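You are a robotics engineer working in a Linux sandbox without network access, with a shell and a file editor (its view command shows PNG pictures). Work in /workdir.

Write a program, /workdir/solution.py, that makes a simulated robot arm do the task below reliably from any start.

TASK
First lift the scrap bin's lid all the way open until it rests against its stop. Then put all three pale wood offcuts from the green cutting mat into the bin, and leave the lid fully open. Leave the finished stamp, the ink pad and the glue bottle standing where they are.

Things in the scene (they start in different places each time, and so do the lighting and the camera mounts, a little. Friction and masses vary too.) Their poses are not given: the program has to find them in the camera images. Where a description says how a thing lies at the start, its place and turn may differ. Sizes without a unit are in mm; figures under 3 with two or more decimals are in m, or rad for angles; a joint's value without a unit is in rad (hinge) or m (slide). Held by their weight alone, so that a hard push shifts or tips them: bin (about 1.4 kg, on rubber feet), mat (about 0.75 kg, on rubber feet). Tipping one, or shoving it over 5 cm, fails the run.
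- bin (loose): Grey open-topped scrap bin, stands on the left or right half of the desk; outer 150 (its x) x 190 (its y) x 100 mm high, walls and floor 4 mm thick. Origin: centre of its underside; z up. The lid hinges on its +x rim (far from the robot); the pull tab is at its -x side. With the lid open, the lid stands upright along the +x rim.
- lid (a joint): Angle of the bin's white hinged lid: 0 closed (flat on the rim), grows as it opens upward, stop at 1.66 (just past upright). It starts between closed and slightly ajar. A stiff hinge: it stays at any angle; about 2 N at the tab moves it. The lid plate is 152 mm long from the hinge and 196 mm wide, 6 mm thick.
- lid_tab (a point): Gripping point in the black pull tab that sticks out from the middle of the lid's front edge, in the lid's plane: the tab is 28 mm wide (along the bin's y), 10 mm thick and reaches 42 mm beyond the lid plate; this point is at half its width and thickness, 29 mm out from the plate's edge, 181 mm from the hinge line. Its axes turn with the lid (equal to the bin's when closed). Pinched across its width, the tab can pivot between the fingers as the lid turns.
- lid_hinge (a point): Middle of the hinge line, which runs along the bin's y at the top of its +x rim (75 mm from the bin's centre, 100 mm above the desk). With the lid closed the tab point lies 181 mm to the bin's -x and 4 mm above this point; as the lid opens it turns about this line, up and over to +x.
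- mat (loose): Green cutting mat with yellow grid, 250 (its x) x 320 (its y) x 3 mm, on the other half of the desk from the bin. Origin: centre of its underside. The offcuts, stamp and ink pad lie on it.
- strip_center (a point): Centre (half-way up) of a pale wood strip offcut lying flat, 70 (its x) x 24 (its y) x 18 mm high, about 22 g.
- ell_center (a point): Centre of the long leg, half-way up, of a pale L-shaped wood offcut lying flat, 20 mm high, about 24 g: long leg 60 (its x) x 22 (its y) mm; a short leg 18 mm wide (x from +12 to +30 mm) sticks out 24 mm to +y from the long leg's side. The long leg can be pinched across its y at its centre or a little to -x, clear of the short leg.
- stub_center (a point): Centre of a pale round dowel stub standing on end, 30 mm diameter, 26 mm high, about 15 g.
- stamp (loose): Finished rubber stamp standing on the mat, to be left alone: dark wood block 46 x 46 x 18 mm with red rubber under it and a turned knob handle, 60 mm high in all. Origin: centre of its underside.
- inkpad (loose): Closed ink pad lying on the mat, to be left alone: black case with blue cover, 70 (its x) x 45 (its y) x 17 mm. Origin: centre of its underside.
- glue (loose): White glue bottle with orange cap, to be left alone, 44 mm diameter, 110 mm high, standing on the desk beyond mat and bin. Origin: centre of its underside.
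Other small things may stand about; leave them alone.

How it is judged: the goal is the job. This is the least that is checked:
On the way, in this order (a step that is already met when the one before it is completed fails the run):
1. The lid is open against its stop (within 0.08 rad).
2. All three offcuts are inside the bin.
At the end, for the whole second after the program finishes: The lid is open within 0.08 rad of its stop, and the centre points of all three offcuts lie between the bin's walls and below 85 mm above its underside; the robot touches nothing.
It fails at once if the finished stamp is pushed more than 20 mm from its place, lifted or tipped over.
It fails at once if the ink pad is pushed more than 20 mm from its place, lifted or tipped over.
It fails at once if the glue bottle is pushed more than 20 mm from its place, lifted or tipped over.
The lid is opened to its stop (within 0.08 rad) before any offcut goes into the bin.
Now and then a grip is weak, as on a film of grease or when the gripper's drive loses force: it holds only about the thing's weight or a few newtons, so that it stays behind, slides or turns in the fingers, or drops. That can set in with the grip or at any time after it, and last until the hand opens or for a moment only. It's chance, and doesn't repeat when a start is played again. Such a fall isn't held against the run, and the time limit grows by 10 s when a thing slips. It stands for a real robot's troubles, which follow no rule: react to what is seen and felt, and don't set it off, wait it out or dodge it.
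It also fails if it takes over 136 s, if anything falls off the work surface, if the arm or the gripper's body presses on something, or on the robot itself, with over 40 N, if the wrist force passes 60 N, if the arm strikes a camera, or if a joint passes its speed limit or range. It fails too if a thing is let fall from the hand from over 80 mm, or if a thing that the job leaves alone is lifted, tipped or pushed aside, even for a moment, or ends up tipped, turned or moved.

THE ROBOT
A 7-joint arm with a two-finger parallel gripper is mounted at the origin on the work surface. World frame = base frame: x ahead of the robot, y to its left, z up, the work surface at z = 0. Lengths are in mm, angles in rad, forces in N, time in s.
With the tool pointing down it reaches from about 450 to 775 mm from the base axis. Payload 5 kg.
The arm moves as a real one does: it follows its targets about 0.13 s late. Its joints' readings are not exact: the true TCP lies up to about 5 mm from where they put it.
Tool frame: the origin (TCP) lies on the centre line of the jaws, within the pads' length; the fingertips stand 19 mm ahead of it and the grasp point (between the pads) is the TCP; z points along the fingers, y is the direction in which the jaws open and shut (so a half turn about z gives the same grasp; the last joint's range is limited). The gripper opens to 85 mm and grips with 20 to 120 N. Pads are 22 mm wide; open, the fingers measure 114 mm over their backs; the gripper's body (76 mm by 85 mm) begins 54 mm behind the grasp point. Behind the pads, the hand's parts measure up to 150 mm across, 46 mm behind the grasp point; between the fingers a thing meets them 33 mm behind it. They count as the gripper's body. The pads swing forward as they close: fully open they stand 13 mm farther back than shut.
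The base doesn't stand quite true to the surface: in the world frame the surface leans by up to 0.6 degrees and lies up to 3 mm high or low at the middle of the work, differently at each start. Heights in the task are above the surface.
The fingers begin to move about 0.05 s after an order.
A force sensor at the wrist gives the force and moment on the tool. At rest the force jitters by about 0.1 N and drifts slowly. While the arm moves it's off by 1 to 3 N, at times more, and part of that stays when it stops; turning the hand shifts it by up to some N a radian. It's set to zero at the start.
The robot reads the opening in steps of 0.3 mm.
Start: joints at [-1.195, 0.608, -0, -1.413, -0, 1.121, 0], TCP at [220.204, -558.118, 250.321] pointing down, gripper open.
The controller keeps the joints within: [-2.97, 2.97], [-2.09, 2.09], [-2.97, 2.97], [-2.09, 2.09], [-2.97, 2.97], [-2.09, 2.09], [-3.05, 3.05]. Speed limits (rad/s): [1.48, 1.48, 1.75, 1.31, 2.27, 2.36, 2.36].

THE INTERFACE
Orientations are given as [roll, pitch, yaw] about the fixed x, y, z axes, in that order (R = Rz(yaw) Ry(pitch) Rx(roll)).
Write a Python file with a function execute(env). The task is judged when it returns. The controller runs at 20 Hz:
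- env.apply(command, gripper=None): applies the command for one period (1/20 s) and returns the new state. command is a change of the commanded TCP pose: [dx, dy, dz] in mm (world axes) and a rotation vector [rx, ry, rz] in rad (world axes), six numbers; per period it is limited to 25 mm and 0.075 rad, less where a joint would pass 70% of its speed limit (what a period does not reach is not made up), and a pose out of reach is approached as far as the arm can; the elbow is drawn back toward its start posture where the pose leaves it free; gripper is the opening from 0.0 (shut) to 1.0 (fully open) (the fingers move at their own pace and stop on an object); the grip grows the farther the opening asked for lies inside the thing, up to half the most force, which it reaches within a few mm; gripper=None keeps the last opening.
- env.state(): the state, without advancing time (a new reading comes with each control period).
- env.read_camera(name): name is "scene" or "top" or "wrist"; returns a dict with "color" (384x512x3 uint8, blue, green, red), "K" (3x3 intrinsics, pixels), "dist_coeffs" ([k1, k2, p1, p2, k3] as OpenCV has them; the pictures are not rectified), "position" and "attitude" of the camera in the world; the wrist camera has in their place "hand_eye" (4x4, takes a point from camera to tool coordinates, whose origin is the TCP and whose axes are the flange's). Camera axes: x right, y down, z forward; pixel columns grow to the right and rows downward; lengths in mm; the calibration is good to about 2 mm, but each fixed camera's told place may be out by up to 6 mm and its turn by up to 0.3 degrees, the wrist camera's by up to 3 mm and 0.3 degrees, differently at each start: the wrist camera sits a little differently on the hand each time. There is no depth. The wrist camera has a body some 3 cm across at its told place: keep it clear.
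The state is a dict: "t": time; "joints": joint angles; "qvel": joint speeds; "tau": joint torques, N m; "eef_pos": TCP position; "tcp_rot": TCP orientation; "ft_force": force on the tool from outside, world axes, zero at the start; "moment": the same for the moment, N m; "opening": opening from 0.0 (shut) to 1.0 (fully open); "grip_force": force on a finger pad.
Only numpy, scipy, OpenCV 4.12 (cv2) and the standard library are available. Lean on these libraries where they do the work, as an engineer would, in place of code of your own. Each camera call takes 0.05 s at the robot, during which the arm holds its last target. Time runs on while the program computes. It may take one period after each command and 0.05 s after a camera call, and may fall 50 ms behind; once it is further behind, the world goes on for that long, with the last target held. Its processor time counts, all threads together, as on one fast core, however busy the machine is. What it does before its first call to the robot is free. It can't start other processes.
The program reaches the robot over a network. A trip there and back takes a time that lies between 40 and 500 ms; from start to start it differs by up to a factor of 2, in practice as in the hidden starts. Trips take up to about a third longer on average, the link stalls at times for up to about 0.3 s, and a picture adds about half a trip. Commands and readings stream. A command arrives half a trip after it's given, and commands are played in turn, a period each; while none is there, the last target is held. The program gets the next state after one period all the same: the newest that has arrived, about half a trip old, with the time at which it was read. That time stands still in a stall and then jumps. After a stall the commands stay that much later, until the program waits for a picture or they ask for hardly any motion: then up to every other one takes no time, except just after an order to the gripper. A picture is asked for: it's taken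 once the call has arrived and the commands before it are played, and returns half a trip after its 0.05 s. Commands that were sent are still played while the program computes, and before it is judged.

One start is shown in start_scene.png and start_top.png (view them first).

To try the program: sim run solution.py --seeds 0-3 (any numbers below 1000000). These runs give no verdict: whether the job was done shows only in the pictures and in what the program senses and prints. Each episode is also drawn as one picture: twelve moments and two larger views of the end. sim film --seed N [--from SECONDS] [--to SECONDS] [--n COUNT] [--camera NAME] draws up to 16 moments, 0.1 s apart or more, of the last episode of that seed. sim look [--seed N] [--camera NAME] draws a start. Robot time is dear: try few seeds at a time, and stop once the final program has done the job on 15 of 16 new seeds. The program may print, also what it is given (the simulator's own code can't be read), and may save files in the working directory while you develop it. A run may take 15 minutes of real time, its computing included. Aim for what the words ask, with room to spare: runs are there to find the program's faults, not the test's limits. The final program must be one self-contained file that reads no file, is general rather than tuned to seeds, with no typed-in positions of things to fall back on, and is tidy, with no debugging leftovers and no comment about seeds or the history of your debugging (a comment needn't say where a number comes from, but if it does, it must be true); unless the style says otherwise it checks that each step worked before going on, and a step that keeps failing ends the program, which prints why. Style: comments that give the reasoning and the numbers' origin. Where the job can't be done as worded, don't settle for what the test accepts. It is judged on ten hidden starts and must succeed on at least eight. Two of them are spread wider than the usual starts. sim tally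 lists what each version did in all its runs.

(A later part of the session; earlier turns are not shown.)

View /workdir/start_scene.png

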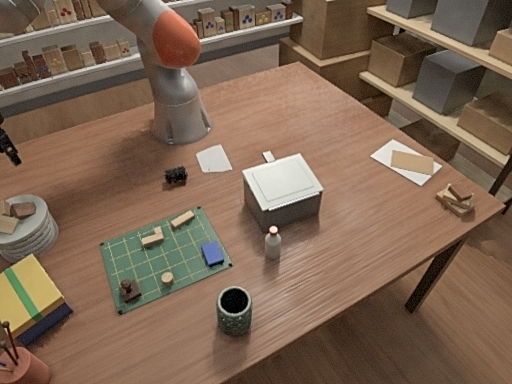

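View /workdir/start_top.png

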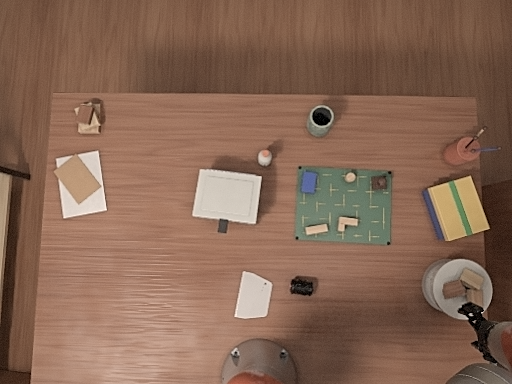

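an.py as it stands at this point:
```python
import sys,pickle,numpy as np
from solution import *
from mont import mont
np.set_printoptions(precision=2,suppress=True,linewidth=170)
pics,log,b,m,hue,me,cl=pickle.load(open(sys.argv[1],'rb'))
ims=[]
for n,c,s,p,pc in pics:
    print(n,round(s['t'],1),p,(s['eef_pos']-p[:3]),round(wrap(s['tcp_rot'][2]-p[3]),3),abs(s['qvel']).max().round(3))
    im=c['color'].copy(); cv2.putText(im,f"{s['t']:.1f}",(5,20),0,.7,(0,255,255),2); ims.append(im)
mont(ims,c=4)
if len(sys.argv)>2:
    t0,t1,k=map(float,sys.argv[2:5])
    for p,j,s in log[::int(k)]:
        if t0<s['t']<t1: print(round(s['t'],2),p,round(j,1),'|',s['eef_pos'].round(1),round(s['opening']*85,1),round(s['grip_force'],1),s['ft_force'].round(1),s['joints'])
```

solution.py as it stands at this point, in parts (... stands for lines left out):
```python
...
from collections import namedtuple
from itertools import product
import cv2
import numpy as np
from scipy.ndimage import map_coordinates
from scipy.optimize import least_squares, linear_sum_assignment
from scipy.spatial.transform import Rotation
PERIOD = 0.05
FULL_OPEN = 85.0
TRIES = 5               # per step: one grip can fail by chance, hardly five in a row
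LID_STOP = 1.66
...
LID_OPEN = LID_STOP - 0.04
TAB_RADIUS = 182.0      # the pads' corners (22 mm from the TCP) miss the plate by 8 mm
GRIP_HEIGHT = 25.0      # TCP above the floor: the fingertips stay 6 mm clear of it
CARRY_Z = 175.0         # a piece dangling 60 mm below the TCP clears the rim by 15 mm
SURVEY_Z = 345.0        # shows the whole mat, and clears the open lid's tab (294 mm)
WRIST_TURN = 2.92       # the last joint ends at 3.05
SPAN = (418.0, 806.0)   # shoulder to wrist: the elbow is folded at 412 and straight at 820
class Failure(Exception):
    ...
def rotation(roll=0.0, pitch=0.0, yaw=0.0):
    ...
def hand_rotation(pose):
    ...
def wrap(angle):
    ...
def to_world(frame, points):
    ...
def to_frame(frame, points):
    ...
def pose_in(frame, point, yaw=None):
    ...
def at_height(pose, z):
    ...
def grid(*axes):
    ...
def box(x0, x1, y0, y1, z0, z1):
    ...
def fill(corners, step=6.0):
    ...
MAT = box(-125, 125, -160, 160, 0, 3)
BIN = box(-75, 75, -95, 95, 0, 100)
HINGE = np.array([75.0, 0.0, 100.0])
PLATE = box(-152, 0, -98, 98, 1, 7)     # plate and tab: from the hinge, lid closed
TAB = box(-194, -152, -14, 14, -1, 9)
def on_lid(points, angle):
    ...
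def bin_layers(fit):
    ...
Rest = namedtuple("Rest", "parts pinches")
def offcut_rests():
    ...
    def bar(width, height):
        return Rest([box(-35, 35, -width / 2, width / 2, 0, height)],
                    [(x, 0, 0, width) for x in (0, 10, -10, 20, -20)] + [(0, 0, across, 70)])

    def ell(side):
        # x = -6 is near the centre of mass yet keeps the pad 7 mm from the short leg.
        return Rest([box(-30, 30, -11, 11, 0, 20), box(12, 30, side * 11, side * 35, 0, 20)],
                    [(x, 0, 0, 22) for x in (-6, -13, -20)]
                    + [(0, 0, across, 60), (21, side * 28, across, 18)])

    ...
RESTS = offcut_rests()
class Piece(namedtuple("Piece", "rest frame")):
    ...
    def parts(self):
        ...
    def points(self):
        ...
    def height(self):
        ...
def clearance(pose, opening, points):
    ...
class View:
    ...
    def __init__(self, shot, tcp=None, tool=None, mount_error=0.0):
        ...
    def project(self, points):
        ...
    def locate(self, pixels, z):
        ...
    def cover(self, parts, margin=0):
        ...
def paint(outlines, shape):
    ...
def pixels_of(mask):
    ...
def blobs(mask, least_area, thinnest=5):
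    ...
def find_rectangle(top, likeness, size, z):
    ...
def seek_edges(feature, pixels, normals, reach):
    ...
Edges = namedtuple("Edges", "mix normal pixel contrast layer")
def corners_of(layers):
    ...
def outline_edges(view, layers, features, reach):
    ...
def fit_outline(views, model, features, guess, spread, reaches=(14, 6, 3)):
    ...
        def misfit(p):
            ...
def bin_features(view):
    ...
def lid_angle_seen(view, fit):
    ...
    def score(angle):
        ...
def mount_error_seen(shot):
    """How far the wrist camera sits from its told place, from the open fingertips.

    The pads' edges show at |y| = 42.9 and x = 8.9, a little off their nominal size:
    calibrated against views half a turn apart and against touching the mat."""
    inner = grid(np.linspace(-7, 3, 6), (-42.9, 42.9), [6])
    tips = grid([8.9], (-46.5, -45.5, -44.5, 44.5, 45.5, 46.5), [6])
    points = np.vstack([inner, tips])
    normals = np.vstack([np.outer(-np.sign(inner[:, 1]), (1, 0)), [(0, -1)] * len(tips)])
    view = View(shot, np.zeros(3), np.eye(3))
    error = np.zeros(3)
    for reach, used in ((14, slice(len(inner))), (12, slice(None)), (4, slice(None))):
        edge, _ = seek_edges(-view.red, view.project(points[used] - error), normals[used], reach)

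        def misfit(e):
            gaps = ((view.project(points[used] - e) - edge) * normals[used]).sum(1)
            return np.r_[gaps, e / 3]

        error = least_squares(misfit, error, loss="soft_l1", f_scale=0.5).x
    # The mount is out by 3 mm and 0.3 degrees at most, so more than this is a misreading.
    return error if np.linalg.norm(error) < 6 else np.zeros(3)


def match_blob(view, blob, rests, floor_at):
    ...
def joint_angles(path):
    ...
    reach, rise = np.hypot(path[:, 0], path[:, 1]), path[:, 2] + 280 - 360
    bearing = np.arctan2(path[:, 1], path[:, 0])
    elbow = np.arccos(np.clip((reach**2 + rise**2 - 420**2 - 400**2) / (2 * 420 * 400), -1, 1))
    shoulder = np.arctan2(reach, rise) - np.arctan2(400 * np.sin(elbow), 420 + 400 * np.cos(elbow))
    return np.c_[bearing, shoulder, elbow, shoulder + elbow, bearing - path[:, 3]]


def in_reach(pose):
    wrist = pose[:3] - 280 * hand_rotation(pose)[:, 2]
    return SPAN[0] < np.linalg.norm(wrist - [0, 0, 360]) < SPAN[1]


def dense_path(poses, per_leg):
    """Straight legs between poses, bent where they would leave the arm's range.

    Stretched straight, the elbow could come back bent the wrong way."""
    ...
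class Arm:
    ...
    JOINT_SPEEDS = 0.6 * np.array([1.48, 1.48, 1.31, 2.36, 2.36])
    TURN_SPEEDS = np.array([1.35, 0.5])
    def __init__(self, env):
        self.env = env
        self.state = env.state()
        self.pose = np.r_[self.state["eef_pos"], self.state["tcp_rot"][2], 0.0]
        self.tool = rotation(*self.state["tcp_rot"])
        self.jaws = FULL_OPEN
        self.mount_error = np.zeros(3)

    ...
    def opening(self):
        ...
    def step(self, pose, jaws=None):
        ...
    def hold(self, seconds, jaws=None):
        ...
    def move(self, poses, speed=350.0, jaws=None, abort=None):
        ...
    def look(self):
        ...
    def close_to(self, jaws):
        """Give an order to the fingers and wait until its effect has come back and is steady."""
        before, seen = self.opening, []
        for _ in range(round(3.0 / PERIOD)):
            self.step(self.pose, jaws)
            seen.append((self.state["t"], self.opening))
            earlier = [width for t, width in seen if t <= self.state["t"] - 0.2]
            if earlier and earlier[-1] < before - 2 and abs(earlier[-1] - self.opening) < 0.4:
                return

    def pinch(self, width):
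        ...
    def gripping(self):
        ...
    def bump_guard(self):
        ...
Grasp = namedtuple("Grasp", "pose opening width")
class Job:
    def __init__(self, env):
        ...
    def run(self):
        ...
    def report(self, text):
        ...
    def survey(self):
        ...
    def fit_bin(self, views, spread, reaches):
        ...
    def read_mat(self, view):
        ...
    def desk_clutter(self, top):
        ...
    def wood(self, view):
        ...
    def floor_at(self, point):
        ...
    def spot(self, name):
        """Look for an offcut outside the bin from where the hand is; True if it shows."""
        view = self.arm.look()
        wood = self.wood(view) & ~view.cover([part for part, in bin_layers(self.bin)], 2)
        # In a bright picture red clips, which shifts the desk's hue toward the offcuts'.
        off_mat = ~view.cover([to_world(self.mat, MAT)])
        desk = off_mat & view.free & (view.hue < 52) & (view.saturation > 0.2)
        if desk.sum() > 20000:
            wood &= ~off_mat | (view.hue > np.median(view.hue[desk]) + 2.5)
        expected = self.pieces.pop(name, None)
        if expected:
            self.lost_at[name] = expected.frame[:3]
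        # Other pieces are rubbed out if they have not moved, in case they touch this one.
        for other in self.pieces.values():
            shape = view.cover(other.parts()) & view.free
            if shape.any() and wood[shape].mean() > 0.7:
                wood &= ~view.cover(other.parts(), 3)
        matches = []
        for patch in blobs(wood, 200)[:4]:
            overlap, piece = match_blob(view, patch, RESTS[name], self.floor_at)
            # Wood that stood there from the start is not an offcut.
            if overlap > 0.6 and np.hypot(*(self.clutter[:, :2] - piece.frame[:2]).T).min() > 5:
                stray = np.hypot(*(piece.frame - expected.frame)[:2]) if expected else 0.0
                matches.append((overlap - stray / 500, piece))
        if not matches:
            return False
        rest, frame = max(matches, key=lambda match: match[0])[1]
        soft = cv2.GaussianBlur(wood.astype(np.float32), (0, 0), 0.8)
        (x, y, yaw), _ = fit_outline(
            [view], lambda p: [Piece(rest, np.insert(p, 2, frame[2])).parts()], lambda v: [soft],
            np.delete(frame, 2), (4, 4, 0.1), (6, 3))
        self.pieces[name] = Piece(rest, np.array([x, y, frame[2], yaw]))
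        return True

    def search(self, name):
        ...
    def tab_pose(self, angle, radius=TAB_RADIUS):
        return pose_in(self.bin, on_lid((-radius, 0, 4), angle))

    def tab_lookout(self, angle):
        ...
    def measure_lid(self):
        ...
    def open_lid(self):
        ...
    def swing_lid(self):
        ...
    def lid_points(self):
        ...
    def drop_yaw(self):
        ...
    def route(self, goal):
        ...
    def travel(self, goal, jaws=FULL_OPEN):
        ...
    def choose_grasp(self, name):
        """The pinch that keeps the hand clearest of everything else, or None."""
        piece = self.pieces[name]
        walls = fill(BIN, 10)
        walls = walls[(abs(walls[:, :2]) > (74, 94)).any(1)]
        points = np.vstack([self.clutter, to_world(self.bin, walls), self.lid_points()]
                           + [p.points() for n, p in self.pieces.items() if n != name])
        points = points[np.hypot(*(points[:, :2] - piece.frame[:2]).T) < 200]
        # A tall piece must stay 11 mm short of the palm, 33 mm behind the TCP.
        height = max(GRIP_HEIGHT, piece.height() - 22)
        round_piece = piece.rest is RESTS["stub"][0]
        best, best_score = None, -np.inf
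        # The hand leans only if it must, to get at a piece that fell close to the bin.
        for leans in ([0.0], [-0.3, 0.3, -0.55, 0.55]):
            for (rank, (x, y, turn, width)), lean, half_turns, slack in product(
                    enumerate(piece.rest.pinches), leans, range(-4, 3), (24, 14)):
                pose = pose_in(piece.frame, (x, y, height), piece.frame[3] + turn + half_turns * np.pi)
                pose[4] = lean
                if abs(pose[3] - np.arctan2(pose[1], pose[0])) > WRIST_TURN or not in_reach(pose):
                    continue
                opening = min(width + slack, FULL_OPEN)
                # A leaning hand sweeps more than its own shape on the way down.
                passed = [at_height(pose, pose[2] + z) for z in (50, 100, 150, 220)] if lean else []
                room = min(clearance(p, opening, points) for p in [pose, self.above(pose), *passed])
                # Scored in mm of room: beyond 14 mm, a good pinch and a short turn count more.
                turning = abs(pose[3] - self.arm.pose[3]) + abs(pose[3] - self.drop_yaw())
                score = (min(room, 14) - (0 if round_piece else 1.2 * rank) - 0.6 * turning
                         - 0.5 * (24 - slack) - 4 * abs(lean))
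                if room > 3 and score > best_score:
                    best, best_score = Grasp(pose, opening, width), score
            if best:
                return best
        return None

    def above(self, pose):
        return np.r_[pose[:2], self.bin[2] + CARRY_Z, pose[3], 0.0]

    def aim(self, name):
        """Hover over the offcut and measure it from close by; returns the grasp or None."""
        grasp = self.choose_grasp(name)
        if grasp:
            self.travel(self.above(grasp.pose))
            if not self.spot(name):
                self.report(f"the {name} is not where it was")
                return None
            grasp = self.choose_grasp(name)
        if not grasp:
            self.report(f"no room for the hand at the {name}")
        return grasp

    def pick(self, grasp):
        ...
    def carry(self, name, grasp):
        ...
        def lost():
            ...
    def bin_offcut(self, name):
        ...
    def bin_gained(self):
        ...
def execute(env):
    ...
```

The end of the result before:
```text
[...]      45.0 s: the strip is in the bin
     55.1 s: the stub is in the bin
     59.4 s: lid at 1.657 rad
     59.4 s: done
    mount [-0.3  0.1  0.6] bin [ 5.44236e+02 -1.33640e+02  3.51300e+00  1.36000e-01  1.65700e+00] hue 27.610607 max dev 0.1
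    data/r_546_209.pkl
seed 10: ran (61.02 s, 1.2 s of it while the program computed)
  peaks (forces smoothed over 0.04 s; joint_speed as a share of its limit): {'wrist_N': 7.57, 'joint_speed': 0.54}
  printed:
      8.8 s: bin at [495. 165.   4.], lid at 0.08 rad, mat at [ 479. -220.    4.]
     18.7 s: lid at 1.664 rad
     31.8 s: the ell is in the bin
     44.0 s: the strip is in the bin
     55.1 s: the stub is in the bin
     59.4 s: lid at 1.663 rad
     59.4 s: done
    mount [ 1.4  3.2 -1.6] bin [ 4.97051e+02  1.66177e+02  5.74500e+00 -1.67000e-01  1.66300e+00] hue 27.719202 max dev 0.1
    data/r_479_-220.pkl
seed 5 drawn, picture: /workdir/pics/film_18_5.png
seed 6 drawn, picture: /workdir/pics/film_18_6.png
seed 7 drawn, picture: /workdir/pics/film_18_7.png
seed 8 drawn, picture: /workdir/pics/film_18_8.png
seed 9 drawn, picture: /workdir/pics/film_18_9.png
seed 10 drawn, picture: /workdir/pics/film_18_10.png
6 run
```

```bash
cd /workdir; python3 - <<'E'
s=open('solution.py').read()
def rep(a,b):
    global s
    assert s.count(a)==1,a
    s=s.replace(a,b)
rep('''def in_reach(pose):
    wrist = pose[:3] - 280 * hand_rotation(pose)[:, 2]
    return SPAN[0] < np.linalg.norm(wrist - [0, 0, 360]) < SPAN[1]
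''','''def in_reach(pose, lean):
    """Whether the wrist is within the elbow's range at this pose, for one lean or many."""
    back = np.array([np.sin(lean) * np.cos(pose[3]), np.sin(lean) * np.sin(pose[3]), np.cos(lean)])
    span = np.linalg.norm(pose[:3] + 280 * back.T - [0, 0, 360], axis=-1)
    return (SPAN[0] < span) & (span < SPAN[1])
''')
rep('''                pose = pose_in(piece.frame, (x, y, height), piece.frame[3] + turn + half_turns * np.pi)
                pose[4] = lean
                if abs(pose[3] - np.arctan2(pose[1], pose[0])) > WRIST_TURN or not in_reach(pose):
                    continue
''','''                yaw = piece.frame[3] + turn + half_turns * np.pi
                pose = np.r_[to_world(piece.frame, (x, y, height)), yaw, lean]
                if abs(yaw - np.arctan2(pose[1], pose[0])) > WRIST_TURN or not in_reach(pose, lean):
                    continue
''')
rep("abs(pose[3] - self.arm.pose[3]) + abs(pose[3] - self.drop_yaw())","abs(yaw - self.arm.pose[3]) + abs(yaw - self.drop_yaw())")
rep("# The hand leans only if it must, to get at a piece that fell close to the bin.","# The hand leans only if it must: close to the bin, or at the edge of its reach.")
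rep('''        return pose_in(self.bin, on_lid((-radius, 0, 4), angle))
''','''        """The hand at the tab, leaning only as much as it needs to reach there."""
        pose = pose_in(self.bin, on_lid((-radius, 0, 4), angle))
        leans = np.linspace(-0.45, 0.45, 451)
        leans = leans[in_reach(pose, leans)]
        if len(leans) == 0:
            raise Failure("the tab is out of reach")
        return np.r_[pose[:4], leans[abs(leans).argmin()]]
''')
rep("before, seen = self.opening, []","before, seen = min(self.opening, self.jaws), []")
rep('''                    [(x, 0, 0, width) for x in (0, 10, -10, 20, -20)] + [(0, 0, across, 70)])''','''                    [(x, 0, 0, width) for x in (0, 10, -10, 20, -20)]
                    + [(0, y, across, 70) for y in (0, 7, -7)])''')
rep('''+ [(0, 0, across, 60), (21, side * 28, across, 18)])''','''+ [(0, 0, across, 60), (21, side * 28, across, 18), (0, -side * 7, across, 60)])''')
rep('''        wood = self.wood(view) & ~view.cover([part for part, in bin_layers(self.bin)], 2)
''','''        view.free &= ~view.cover([part for part, in bin_layers(self.bin)], 2)
        wood = self.wood(view)
''')
rep('''            self.travel(self.above(grasp.pose))
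''','''            self.travel(self.close_lookout(grasp.pose))
''')
rep('''    def aim(self, name):''','''    def close_lookout(self, pose):
        """Right above the grasp, unless the bin's wall would hide the piece from there.

        The camera is 66 mm ahead of the TCP, so a step back lets it look straight down."""
        hover = self.above(pose)
        ahead, to_bin = hand_rotation(hover)[:, 0], self.bin[:3] - pose[:3]
        back = np.r_[hover[:3] - 50 * ahead, hover[3:]]
        hidden = np.linalg.norm(to_bin) < 190 and ahead @ to_bin > 0
        return back if hidden and clearance(back, FULL_OPEN, self.lid_points()) > 10 else hover

    def aim(self, name):''')
open('solution.py','w').write(s)
E
sed -i 's/,490,650)/,440,680)/' t10.py; python3 t10.py | grep mat
(cat solution.py harness.py; echo 'LIDA=0.3; SPAN=(480.,730.); DROP={3:lambda q:q[2]>100 and abs(q[1])<215,2:lambda q:q[2]>100 and abs(q[1])<140,1:lambda q:q[2]>100 and abs(q[1])<170}'; cat inj.py) > dev.py; sim run dev.py --seeds 11
(cat solution.py harness.py; echo 'LIDA=1.35; DROP={3:lambda q:q[2]>100 and abs(q[1])<150,2:lambda q:q[2]>100 and abs(q[1])<135,1:lambda q:q[2]>100 and abs(q[1])<185}'; cat inj.py) > dev.py; sim run dev.py --seeds 3,12
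```

```text
{'mat': [0, 199, 1], 'gap': [41, 114, 45]} 0.7971320152282715 0
seed 11: ran (83.58 s, 2.12 s of it while the program computed)
  peaks (forces smoothed over 0.04 s; joint_speed as a share of its limit): {'wrist_N': 11.7, 'joint_speed': 0.6}
  printed:
      8.6 s: bin at [526. 291.  -3.], lid at 0.12 rad, mat at [539. -66.  -1.]
     12.1 s: the tab slipped
     14.0 s: lid at 0.271 rad
     23.4 s: lid at 1.649 rad
    inject 3 [  19. -203.  175.]
     32.9 s: the ell slipped at [496.  62. 172.]
     46.1 s: the ell is in the bin
    inject 2 [  -8. -139.  175.]
     55.0 s: the strip slipped at [482. 132. 172.]
     69.4 s: the strip is in the bin
    inject 1 [ -18. -157.  175.]
     78.4 s: the stub slipped at [471. 122. 172.]
     81.8 s: no room for the hand at the stub
     81.8 s: no room for the hand at the stub
     81.8 s: no room for the hand at the stub
     81.8 s: no room for the hand at the stub
     81.8 s: stopped: the stub is not in the bin after 5 tries
    mount [0. 0. 0.] bin [ 5.26383e+02  2.90902e+02 -2.66700e+00 -2.33000e-01  1.64900e+00] hue 27.069998 max dev 0.1
    data/r_538_-66.pkl
seed 11 drawn, picture: /workdir/pics/film_19_11.png
1 run
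seed 3: ran (105.08 s, 1.79 s of it while the program computed)
  peaks (forces smoothed over 0.04 s; joint_speed as a share of its limit): {'wrist_N': 6.86, 'joint_speed': 0.58}
  printed:
      9.9 s: bin at [ 624. -154.   -0.], lid at 0.05 rad, mat at [615. 217.   2.]
     16.0 s: the tab slipped
     18.3 s: lid at 1.300 rad
     25.2 s: lid at 1.637 rad
    inject 3 [ -8. 139. 175.]
     35.0 s: the ell slipped at [610.  10. 174.]
     49.4 s: the ell is in the bin
    inject 2 [-26. 133. 175.]
     59.0 s: the strip slipped at [590. -11. 174.]
     78.5 s: the strip is in the bin
    inject 1 [-40. 176. 175.]
     87.6 s: the stub slipped at [574.  46. 174.]
     99.2 s: the stub is in the bin
    103.4 s: lid at 1.635 rad
    103.4 s: done
    mount [-0.5  1.3  0.8] bin [ 6.23980e+02 -1.53862e+02 -3.27000e-01  4.30000e-02  1.63500e+00] hue 28.136154 max dev 0.1
    data/r_615_216.pkl
seed 12: ran (101.15 s, 1.93 s of it while the program computed)
  peaks (forces smoothed over 0.04 s; joint_speed as a share of its limit): {'wrist_N': 6.66, 'joint_speed': 0.6}
  printed:
     10.0 s: bin at [ 537. -246.    4.], lid at 0.22 rad, mat at [525. 178.   3.]
     15.9 s: the tab slipped
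     18.1 s: lid at 1.301 rad
     25.1 s: lid at 1.642 rad
    inject 3 [-57. 147. 175.]
     34.6 s: the ell slipped at [504. -82. 179.]
     48.0 s: the ell is in the bin
    inject 2 [-49. 132. 175.]
     58.3 s: the strip slipped at [508. -89. 179.]
     74.2 s: the strip is in the bin
    inject 1 [-15. 175. 175.]
     82.6 s: the stub slipped at [557. -52. 179.]
     95.1 s: the stub is in the bin
     99.5 s: lid at 1.640 rad
     99.5 s: done
    mount [-1.   1.6  1.4] bin [ 5.37375e+02 -2.46219e+02  4.98500e+00 -1.65000e-01  1.64000e+00] hue 27.4619 max dev 0.1
    data/r_525_178.pkl
seed 3 drawn, picture: /workdir/pics/film_21_3.png
seed 12 drawn, picture: /workdir/pics/film_21_12.png
2 run
```

```bash
cd /workdir; python3 an.py data/r_538_-66.pkl | cut -c1-70 | tail -14; cp m.png m1.png; python3 an.py data/r_615_216.pkl | cut -c1-70 | tail -18; cat > t11.py <<'E'
import glob,pickle,solution as S,numpy as np,inspect
src=inspect.getsource(S.mount_error_seen).replace("return error if np.linalg.norm(error) < 6 else np.zeros(3)","return error"); exec(src,S.__dict__)
np.set_printoptions(precision=1,suppress=True,linewidth=200)
for f in sorted(glob.glob('data/r_*')):
    pics=pickle.load(open(f,'rb'))[0]; W=[p[1] for p in pics if p[0]=='wrist']
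    E=np.array([S.mount_error_seen(w) for w in W]); print(f,*E[:4],'median',np.median(E,0))
E
python3 t11.py
```

View /workdir/m1.png

View /workdir/m.png

```text
wrist 14.0 [423.94 315.91 236.9   -0.23   0.  ] [ 0.   -0.01 -0.01] -0
wrist 23.4 [602.89 273.46 351.6   -0.23   0.  ] [ 0.   -0.01  0.01] -0
wrist 27.8 [481.77 -19.96 172.33   2.79   0.  ] [-0. -0.  0.] 0.0 0.01
wrist 35.0 [495.62  61.53 345.     2.52   0.  ] [-0. -0. -0.] 0.0 0.01
wrist 37.2 [469.02 100.13 172.33   1.33   0.  ] [ 0.   -0.01 -0.  ] -0
wrist 46.1 [518.6  292.75 172.33   2.91   0.  ] [-0.    0.01  0.  ] 0.
wrist 48.8 [579.02 -90.11 172.33   1.92   0.  ] [-0.01 -0.05  0.01] -0
wrist 56.4 [518.6  292.75 172.33   2.91   0.  ] [ 0.    0.05 -0.  ] 0.
wrist 58.4 [482.13 132.46 345.     2.66   0.  ] [ 0. -0. -0.] -0.0 0.0
wrist 60.8 [473.59 100.1  172.33   1.27   0.  ] [ 0.01 -0.01  0.01] -0
wrist 69.4 [518.6  292.75 172.33   2.91   0.  ] [-0.01  0.01 -0.  ] -0
wrist 72.1 [ 446.93 -148.77  172.33    2.53    0.  ] [-0.   -0.02 -0. 
wrist 79.8 [518.6  292.75 172.33   2.91   0.  ] [-0.    0.02 -0.01] 0.
wrist 81.8 [470.8  121.77 345.     2.65   0.  ] [0.01 0.   0.01] 0.0 0
wrist 9.9 [ 516.31 -158.46  187.44    0.04    0.  ] [-0.  0.  0.] 0.0 
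wrist 18.3 [ 642.14 -153.07  354.07    0.04    0.  ] [ 0. -0.  0.] 0.0
wrist 25.2 [ 699.15 -150.5   354.59    0.04    0.  ] [-0.  0. -0.] -0.
wrist 28.2 [667.97 216.   174.3   -0.52   0.  ] [ 0.01 -0.03 -0.  ] -0
wrist 36.3 [ 615.61 -154.24  174.3    -3.1     0.  ] [-0.02 -0.03 -0. 
wrist 38.3 [609.51  10.02 345.    -2.84   0.  ] [0.02 0.02 0.01] 0.0 0
wrist 40.6 [629.42  42.41 174.3   -1.63   0.  ] [-0.    0.05 -0.  ] 0.
wrist 49.4 [ 615.61 -154.24  174.3    -3.1     0.  ] [-0.01 -0.06 -0. 
wrist 53.0 [562.66 144.38 174.3    0.     0.  ] [0.01 0.09 0.01] 0.0 0
wrist 60.3 [ 615.61 -154.24  174.3    -3.1     0.  ] [-0.   -0.05 -0.0
wrist 62.2 [590.   -10.65 345.    -2.87   0.  ] [ 0.    0.01 -0.  ] 0.
wrist 67.7 [651.22  18.68 174.3    1.96   0.  ] [-0.    0.02  0.  ] 0.
wrist 78.5 [ 615.61 -154.24  174.3    -3.1     0.  ] [-0.02 -0.09  0.0
wrist 81.2 [554.54 325.46 174.3   -2.18   0.  ] [ 0.01  0.08 -0.02] 0.
wrist 89.8 [574.4   45.75 345.    -2.76   0.  ] [-0.   -0.    0.01] 0.
wrist 91.8 [661.79  47.13 174.3   -2.79   0.  ] [-0.    0.   -0.01] -0
wrist 99.2 [ 615.61 -154.24  174.3    -3.1     0.  ] [ 0.   -0.01  0. 
wrist 103.4 [ 689.56 -151.1   355.64    0.04    0.  ] [0.01 0.03 0.01]
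data/r_479_-220.pkl [ 1.4  3.2 -1.6] [ 1.4  3.3 -1.5] [ 1.4  3.3 -1.8] [ 1.4  3.3 -1.7] median [ 1.4  3.3 -1.8]
data/r_524_-208.pkl [1.1 2.3 0.6] [0.6 2.4 0.5] [0.6 2.4 0.5] [0.6 2.4 0.7] median [0.7 2.3 0.4]
data/r_525_178.pkl [-1.   1.6  1.4] [-0.9  1.6  1.7] [-0.9  1.6  1.7] [-0.8  1.7  1.7] median [-1.1  1.6  1.7]
data/r_536_-88.pkl [-0.   0.4  1.8] [0.  0.4 1.8] [0.  0.4 1.8] [-0.1  0.4  1.8] median [-0.   0.4  1.8]
data/r_538_-66.pkl [-0.7  3.6  5.1] [-0.5  3.3  4.4] [ 2.3  0.5 -1.5] [ 2.3  0.5 -1.4] median [ 2.1  0.5 -1.3]
data/r_546_209.pkl [-0.3  0.1  0.6] [-0.3  0.1  0.5] [-0.1  0.1  0.5] [-0.3  0.1  0.6] median [-0.3  0.1  0.5]
data/r_557_-228.pkl [-1.   1.3 -2.8] [-1.   1.3 -2.8] [-1.   1.3 -2.8] [-1.   1.3 -2.9] median [-1.   1.3 -2.9]
data/r_559_283.pkl [-2.4  0.7 -1.8] [-2.5  0.7 -1.6] [-2.3  0.6 -1.5] [-2.4  0.6 -1.6] median [-2.5  0.7 -1.6]
data/r_566_-128.pkl [ 2.1  0.9 -0.5] [ 2.   0.8 -0.8] [ 2.3  0.8 -0.7] [ 2.3  0.8 -0.9] median [ 2.   0.9 -0.6]
data/r_590_305.pkl [0.8 3.3 0.2] [0.8 3.4 0.1] [1.  3.4 0.2] [0.8 3.4 0.2] median [0.7 3.4 0.2]
data/r_592_-204.pkl [1.3 0.5 0.3] [1.3 0.4 0.4] [1.4 0.5 0.4] [1.4 0.5 0.4] median [1.2 0.5 0.4]
data/r_594_259.pkl [-0.3  2.2  0.5] [-0.3  2.2  0.3] [-0.   2.3  0.2] [-0.3  2.3  0.3] median [-0.2  2.2  0.3]
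data/r_615_216.pkl [-0.5  1.3  0.8] [-0.6  1.2  0.8] [-0.4  1.3  0.9] [-0.4  1.3  0.8] median [-0.4  1.2  0.6]
```

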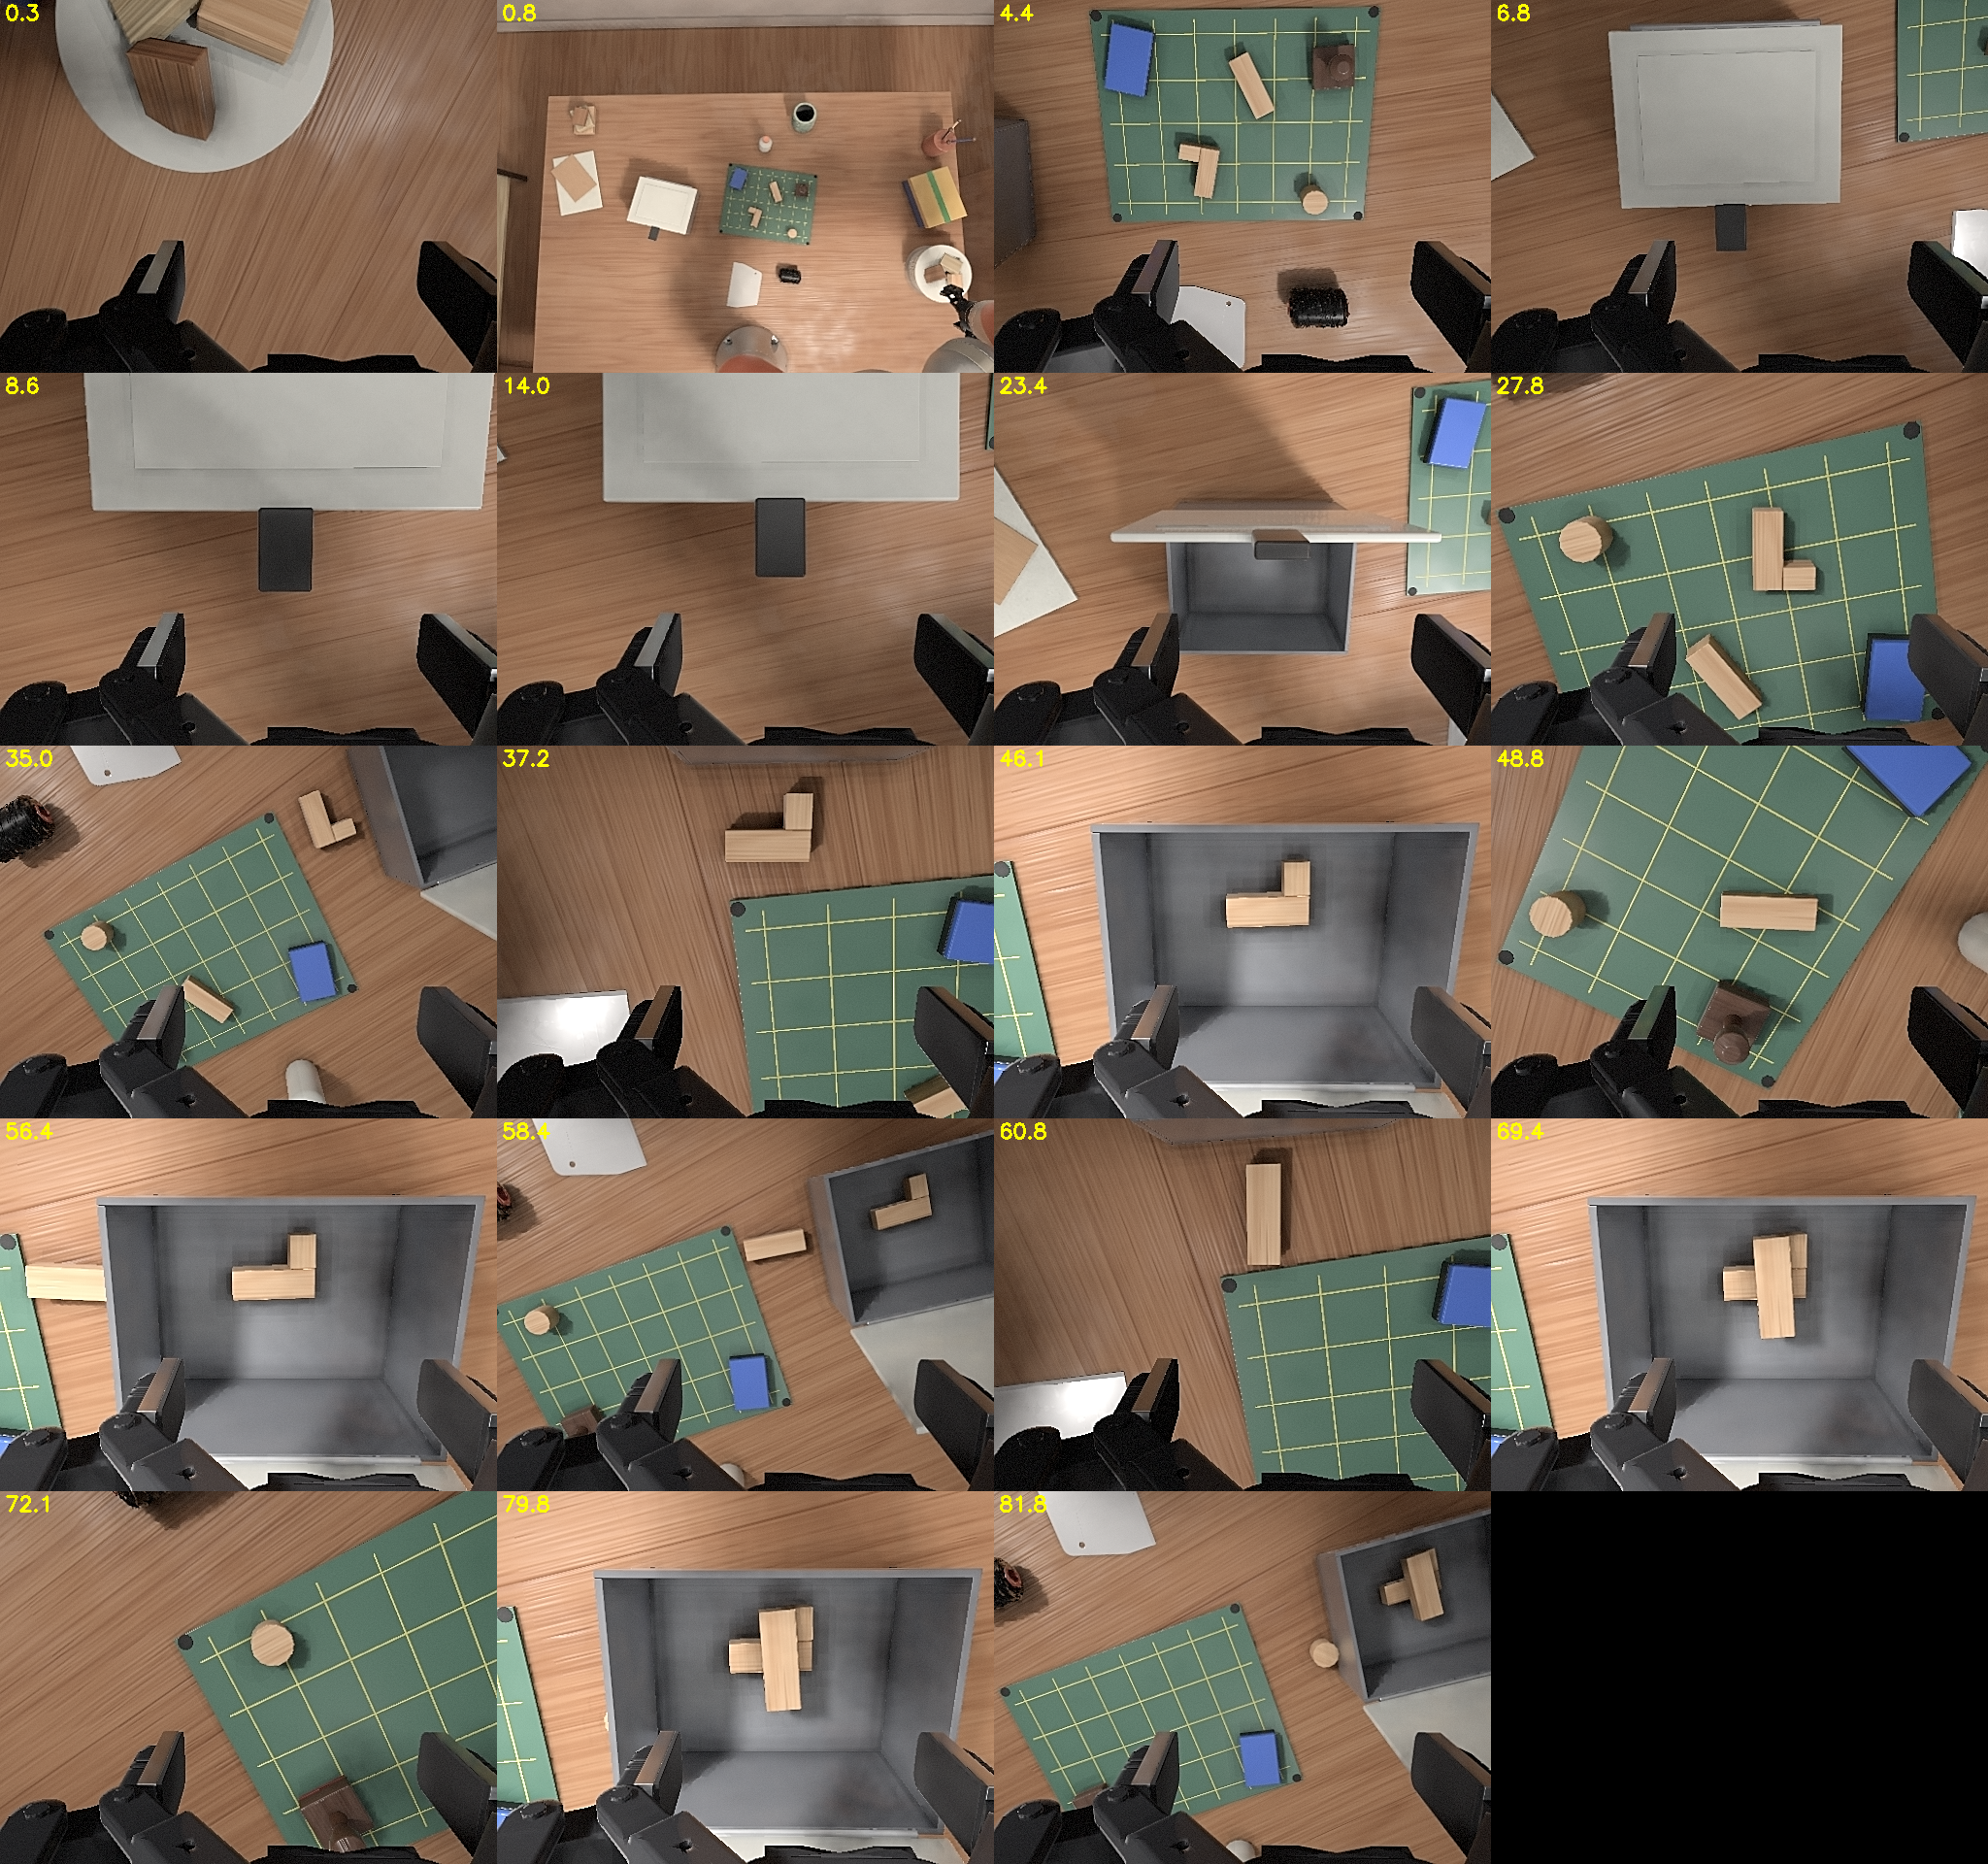

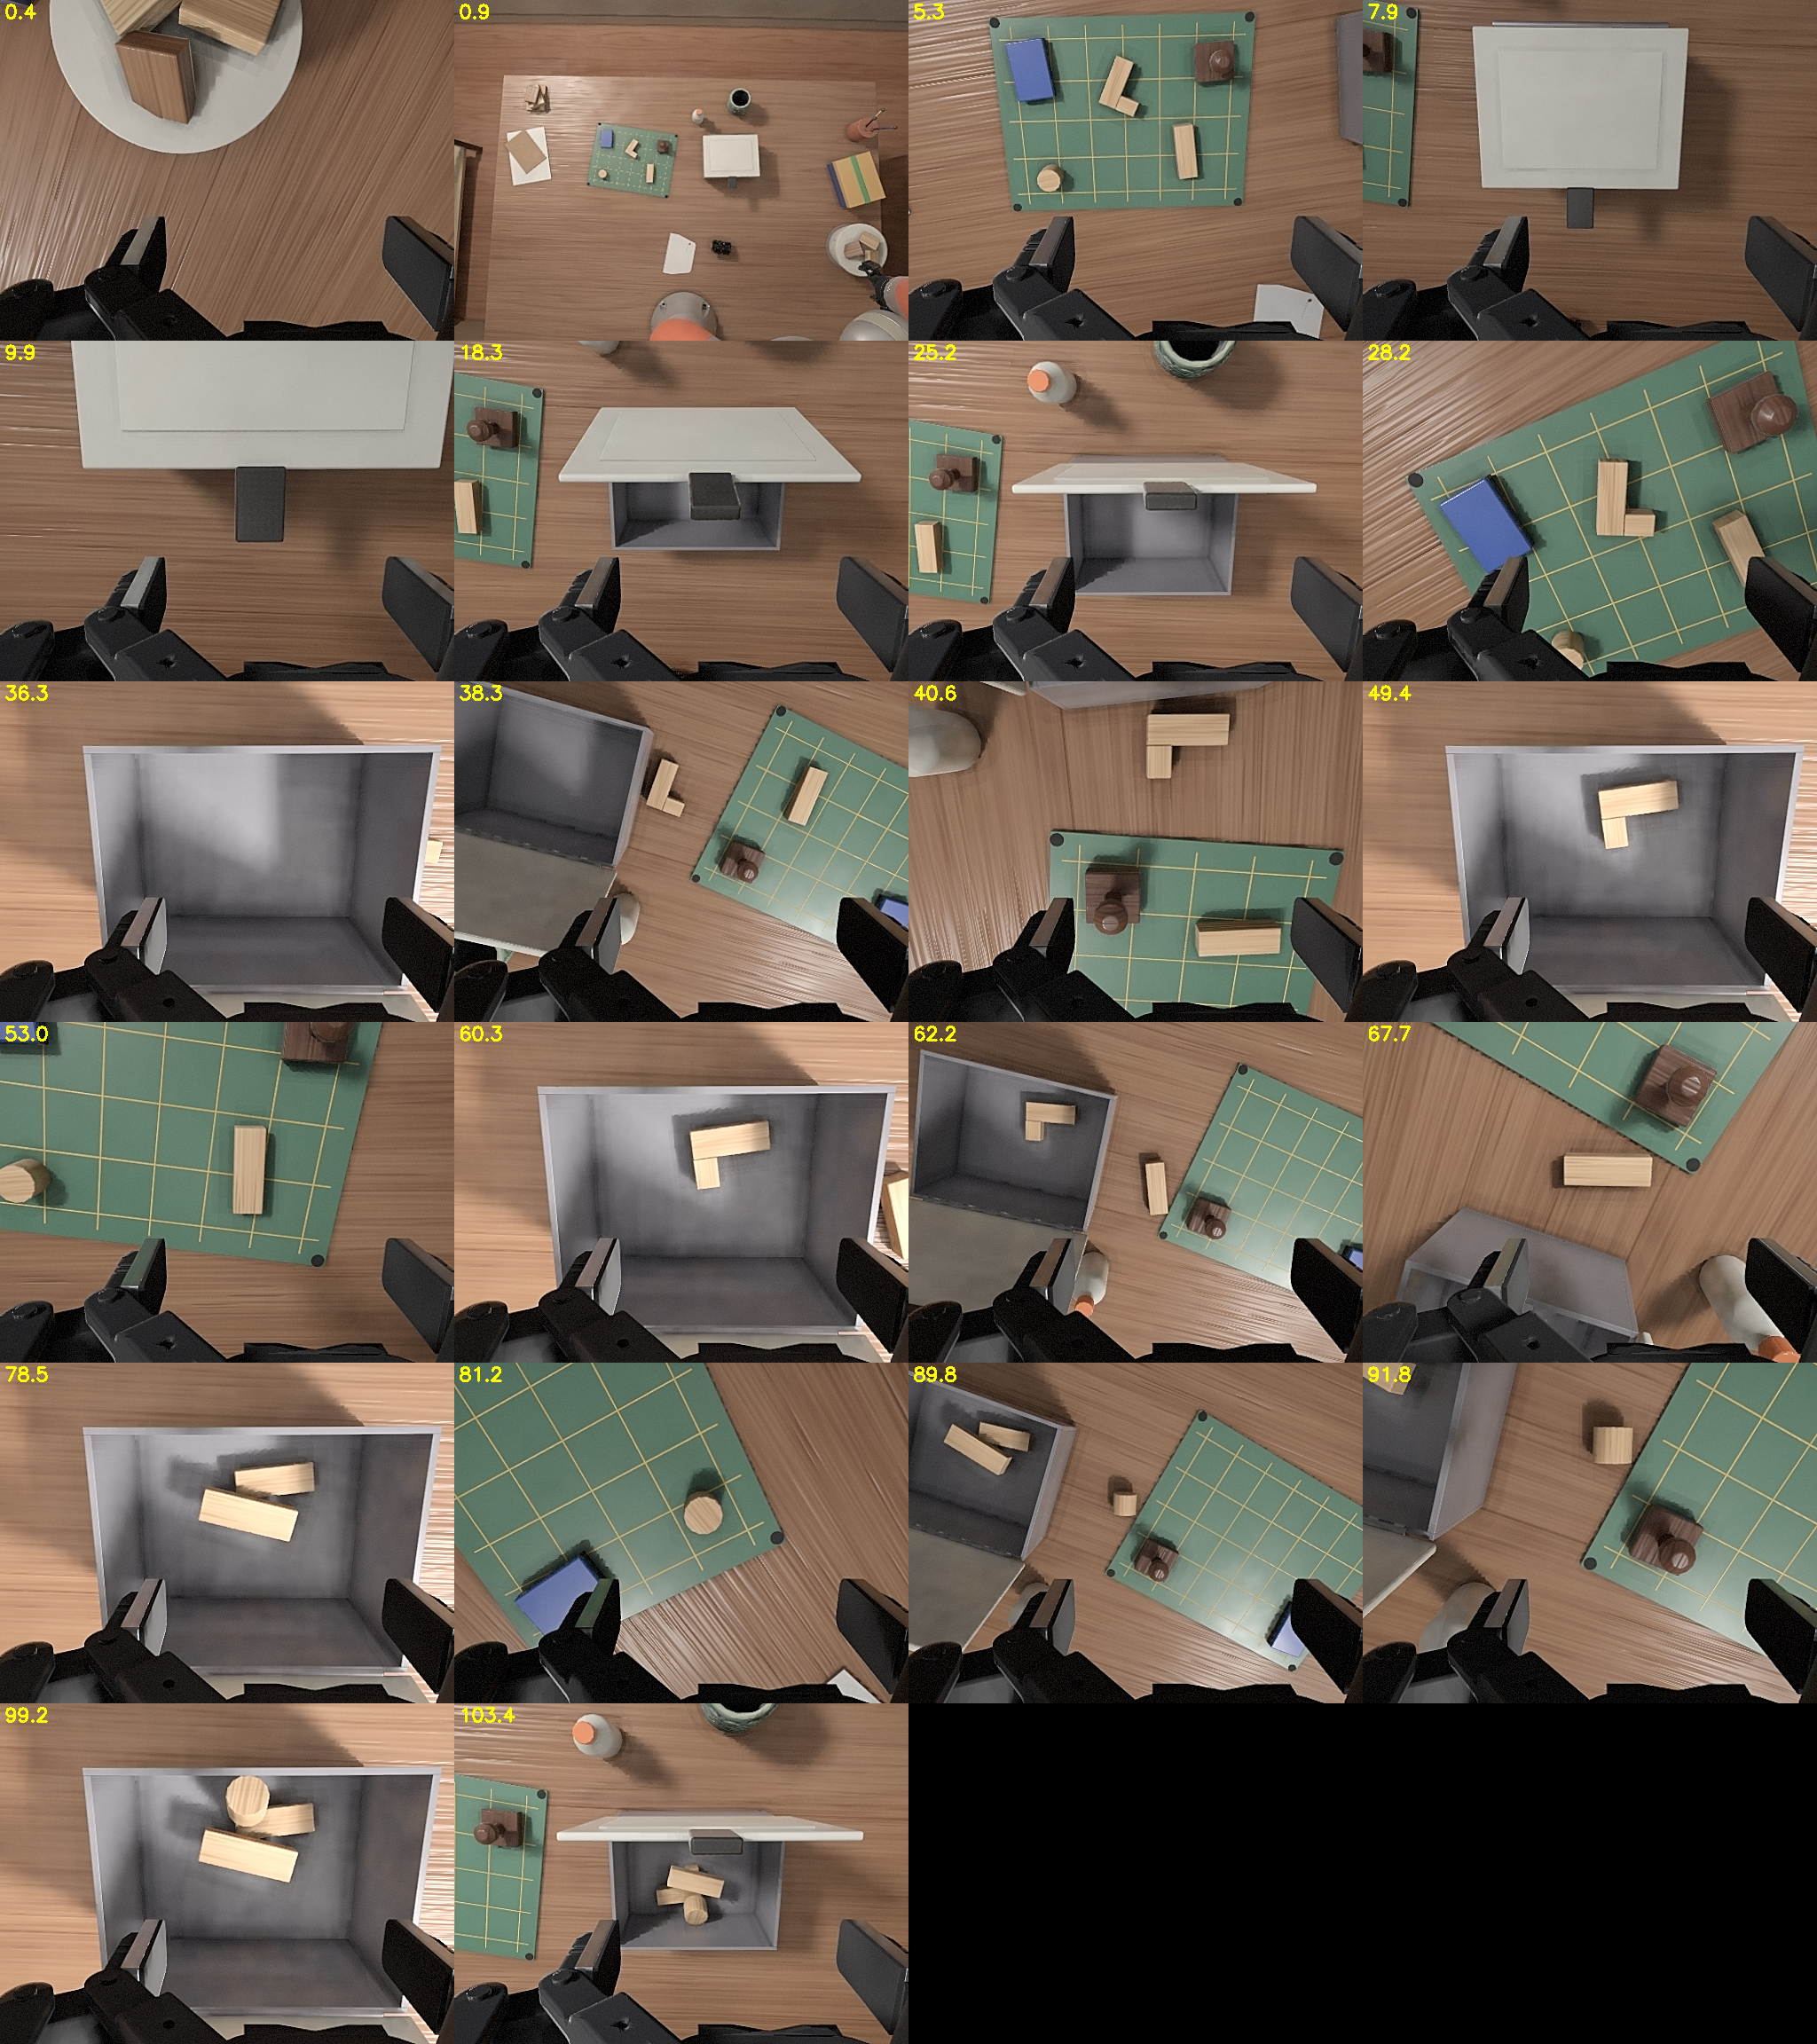

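```bash
cd /workdir; python3 - <<'E'
s=open('solution.py').read()
def rep(a,b):
    global s
    assert s.count(a)==1,a
    s=s.replace(a,b)
rep('''    error = np.zeros(3)
    for reach, used''','''    # Anything half as bright as the desk between the fingers is alike dark, so that
    # the edge between a grey and a black face of a finger cannot outdo its outline.
    dark = -np.maximum(view.red, np.percentile(view.red[240:290, 204:412], 20) - 0.6)
    error = np.zeros(3)
    for reach, used''')
rep("seek_edges(-view.red, view.project(points[used]","seek_edges(dark, view.project(points[used]")
rep('''                pose = np.r_[to_world(piece.frame, (x, y, height)), yaw, lean]
''','''                pose = np.r_[to_world(piece.frame, (x, y, height)), yaw, lean]
                if lean:    # keep the fingertips on the piece, and their lower corner off the floor
                    pose[:3] += rotation(yaw=yaw) @ (17 * np.sin(lean), 0, 3)
''')
open('solution.py','w').write(s)
E
cat > t11.py <<'E'
import glob,pickle,solution as S,numpy as np,inspect
src=inspect.getsource(S.mount_error_seen).replace("return error if np.linalg.norm(error) < 6 else np.zeros(3)","return error"); exec(src,S.__dict__)
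np.set_printoptions(precision=1,suppress=True,linewidth=200)
for f in sorted(glob.glob('data/r_*')):
    pics=pickle.load(open(f,'rb'))[0]; W=[p[1] for p in pics if p[0]=='wrist']
    E=np.array([S.mount_error_seen(w) for w in W]); m=np.median(E,0); print(f,*E[:4],'median',m,'outliers',np.where(abs(E-m).max(1)>1)[0])
E
python3 t11.py; python3 t10.py | grep mat
```

```text
data/r_479_-220.pkl [ 1.4  3.2 -1.9] [ 1.3  3.2 -1.7] [ 1.4  3.3 -2. ] [ 1.4  3.3 -2. ] median [ 1.4  3.3 -1.9] outliers [6]
data/r_524_-208.pkl [0.5 2.4 0.3] [0.2 2.4 0.5] [0.5 2.4 0.4] [0.5 2.4 0.6] median [0.6 2.4 0.4] outliers [4 9]
data/r_525_178.pkl [-1.   1.6  1.3] [-1.3  1.7  1.5] [-1.1  1.7  1.6] [-1.2  1.7  1.6] median [-1.3  1.6  1.6] outliers [5]
data/r_536_-88.pkl [-0.2  0.4  1.7] [-0.2  0.4  1.7] [0.  0.4 1.6] [-0.1  0.4  1.6] median [-0.1  0.4  1.6] outliers []
data/r_538_-66.pkl [ 2.   0.6 -1.4] [ 2.   0.5 -1.4] [ 2.1  0.5 -1.4] [ 2.1  0.5 -1.3] median [ 2.1  0.5 -1.3] outliers [9]
data/r_546_209.pkl [-0.3  0.2  0.5] [-0.4  0.1  0.5] [-0.2  0.1  0.5] [-0.3  0.1  0.5] median [-0.3  0.1  0.5] outliers []
data/r_557_-228.pkl [-1.   1.4 -3. ] [-1.   1.4 -3. ] [-1.   1.4 -2.9] [-1.   1.4 -3.1] median [-1.   1.4 -3. ] outliers [13]
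data/r_559_283.pkl [-2.3  0.7 -1.9] [-2.4  0.7 -1.8] [-2.3  0.6 -1.6] [-2.4  0.6 -1.7] median [-2.4  0.7 -1.6] outliers [7]
data/r_566_-128.pkl [ 1.9  0.9 -0.7] [ 1.9  0.9 -0.7] [ 1.9  0.9 -0.6] [ 2.1  0.9 -0.7] median [ 1.9  0.9 -0.6] outliers []
data/r_590_305.pkl [0.8 3.4 0. ] [0.7 3.4 0.1] [1.  3.4 0.2] [0.8 3.4 0.1] median [0.7 3.4 0.2] outliers [ 6  7  8 10]
data/r_592_-204.pkl [1.3 0.5 0.2] [1.2 0.4 0.3] [1.3 0.5 0.1] [1.4 0.5 0.1] median [1.3 0.5 0.3] outliers [ 6  8  9 10]
data/r_594_259.pkl [-0.4  2.2  0.2] [-0.3  2.3  0.1] [-0.3  2.2  0.3] [-0.3  2.3  0.1] median [-0.2  2.2  0.2] outliers [ 6  8 10]
data/r_615_216.pkl [-0.6  1.3  0.7] [-0.6  1.2  0.8] [-0.4  1.2  0.7] [-0.5  1.3  0.7] median [-0.5  1.2  0.6] outliers [ 7 10 12 13 14 15 17 19]
{'mat': [0, 199, 1], 'gap': [27, 114, 59]} 1.7362785339355469 0
```

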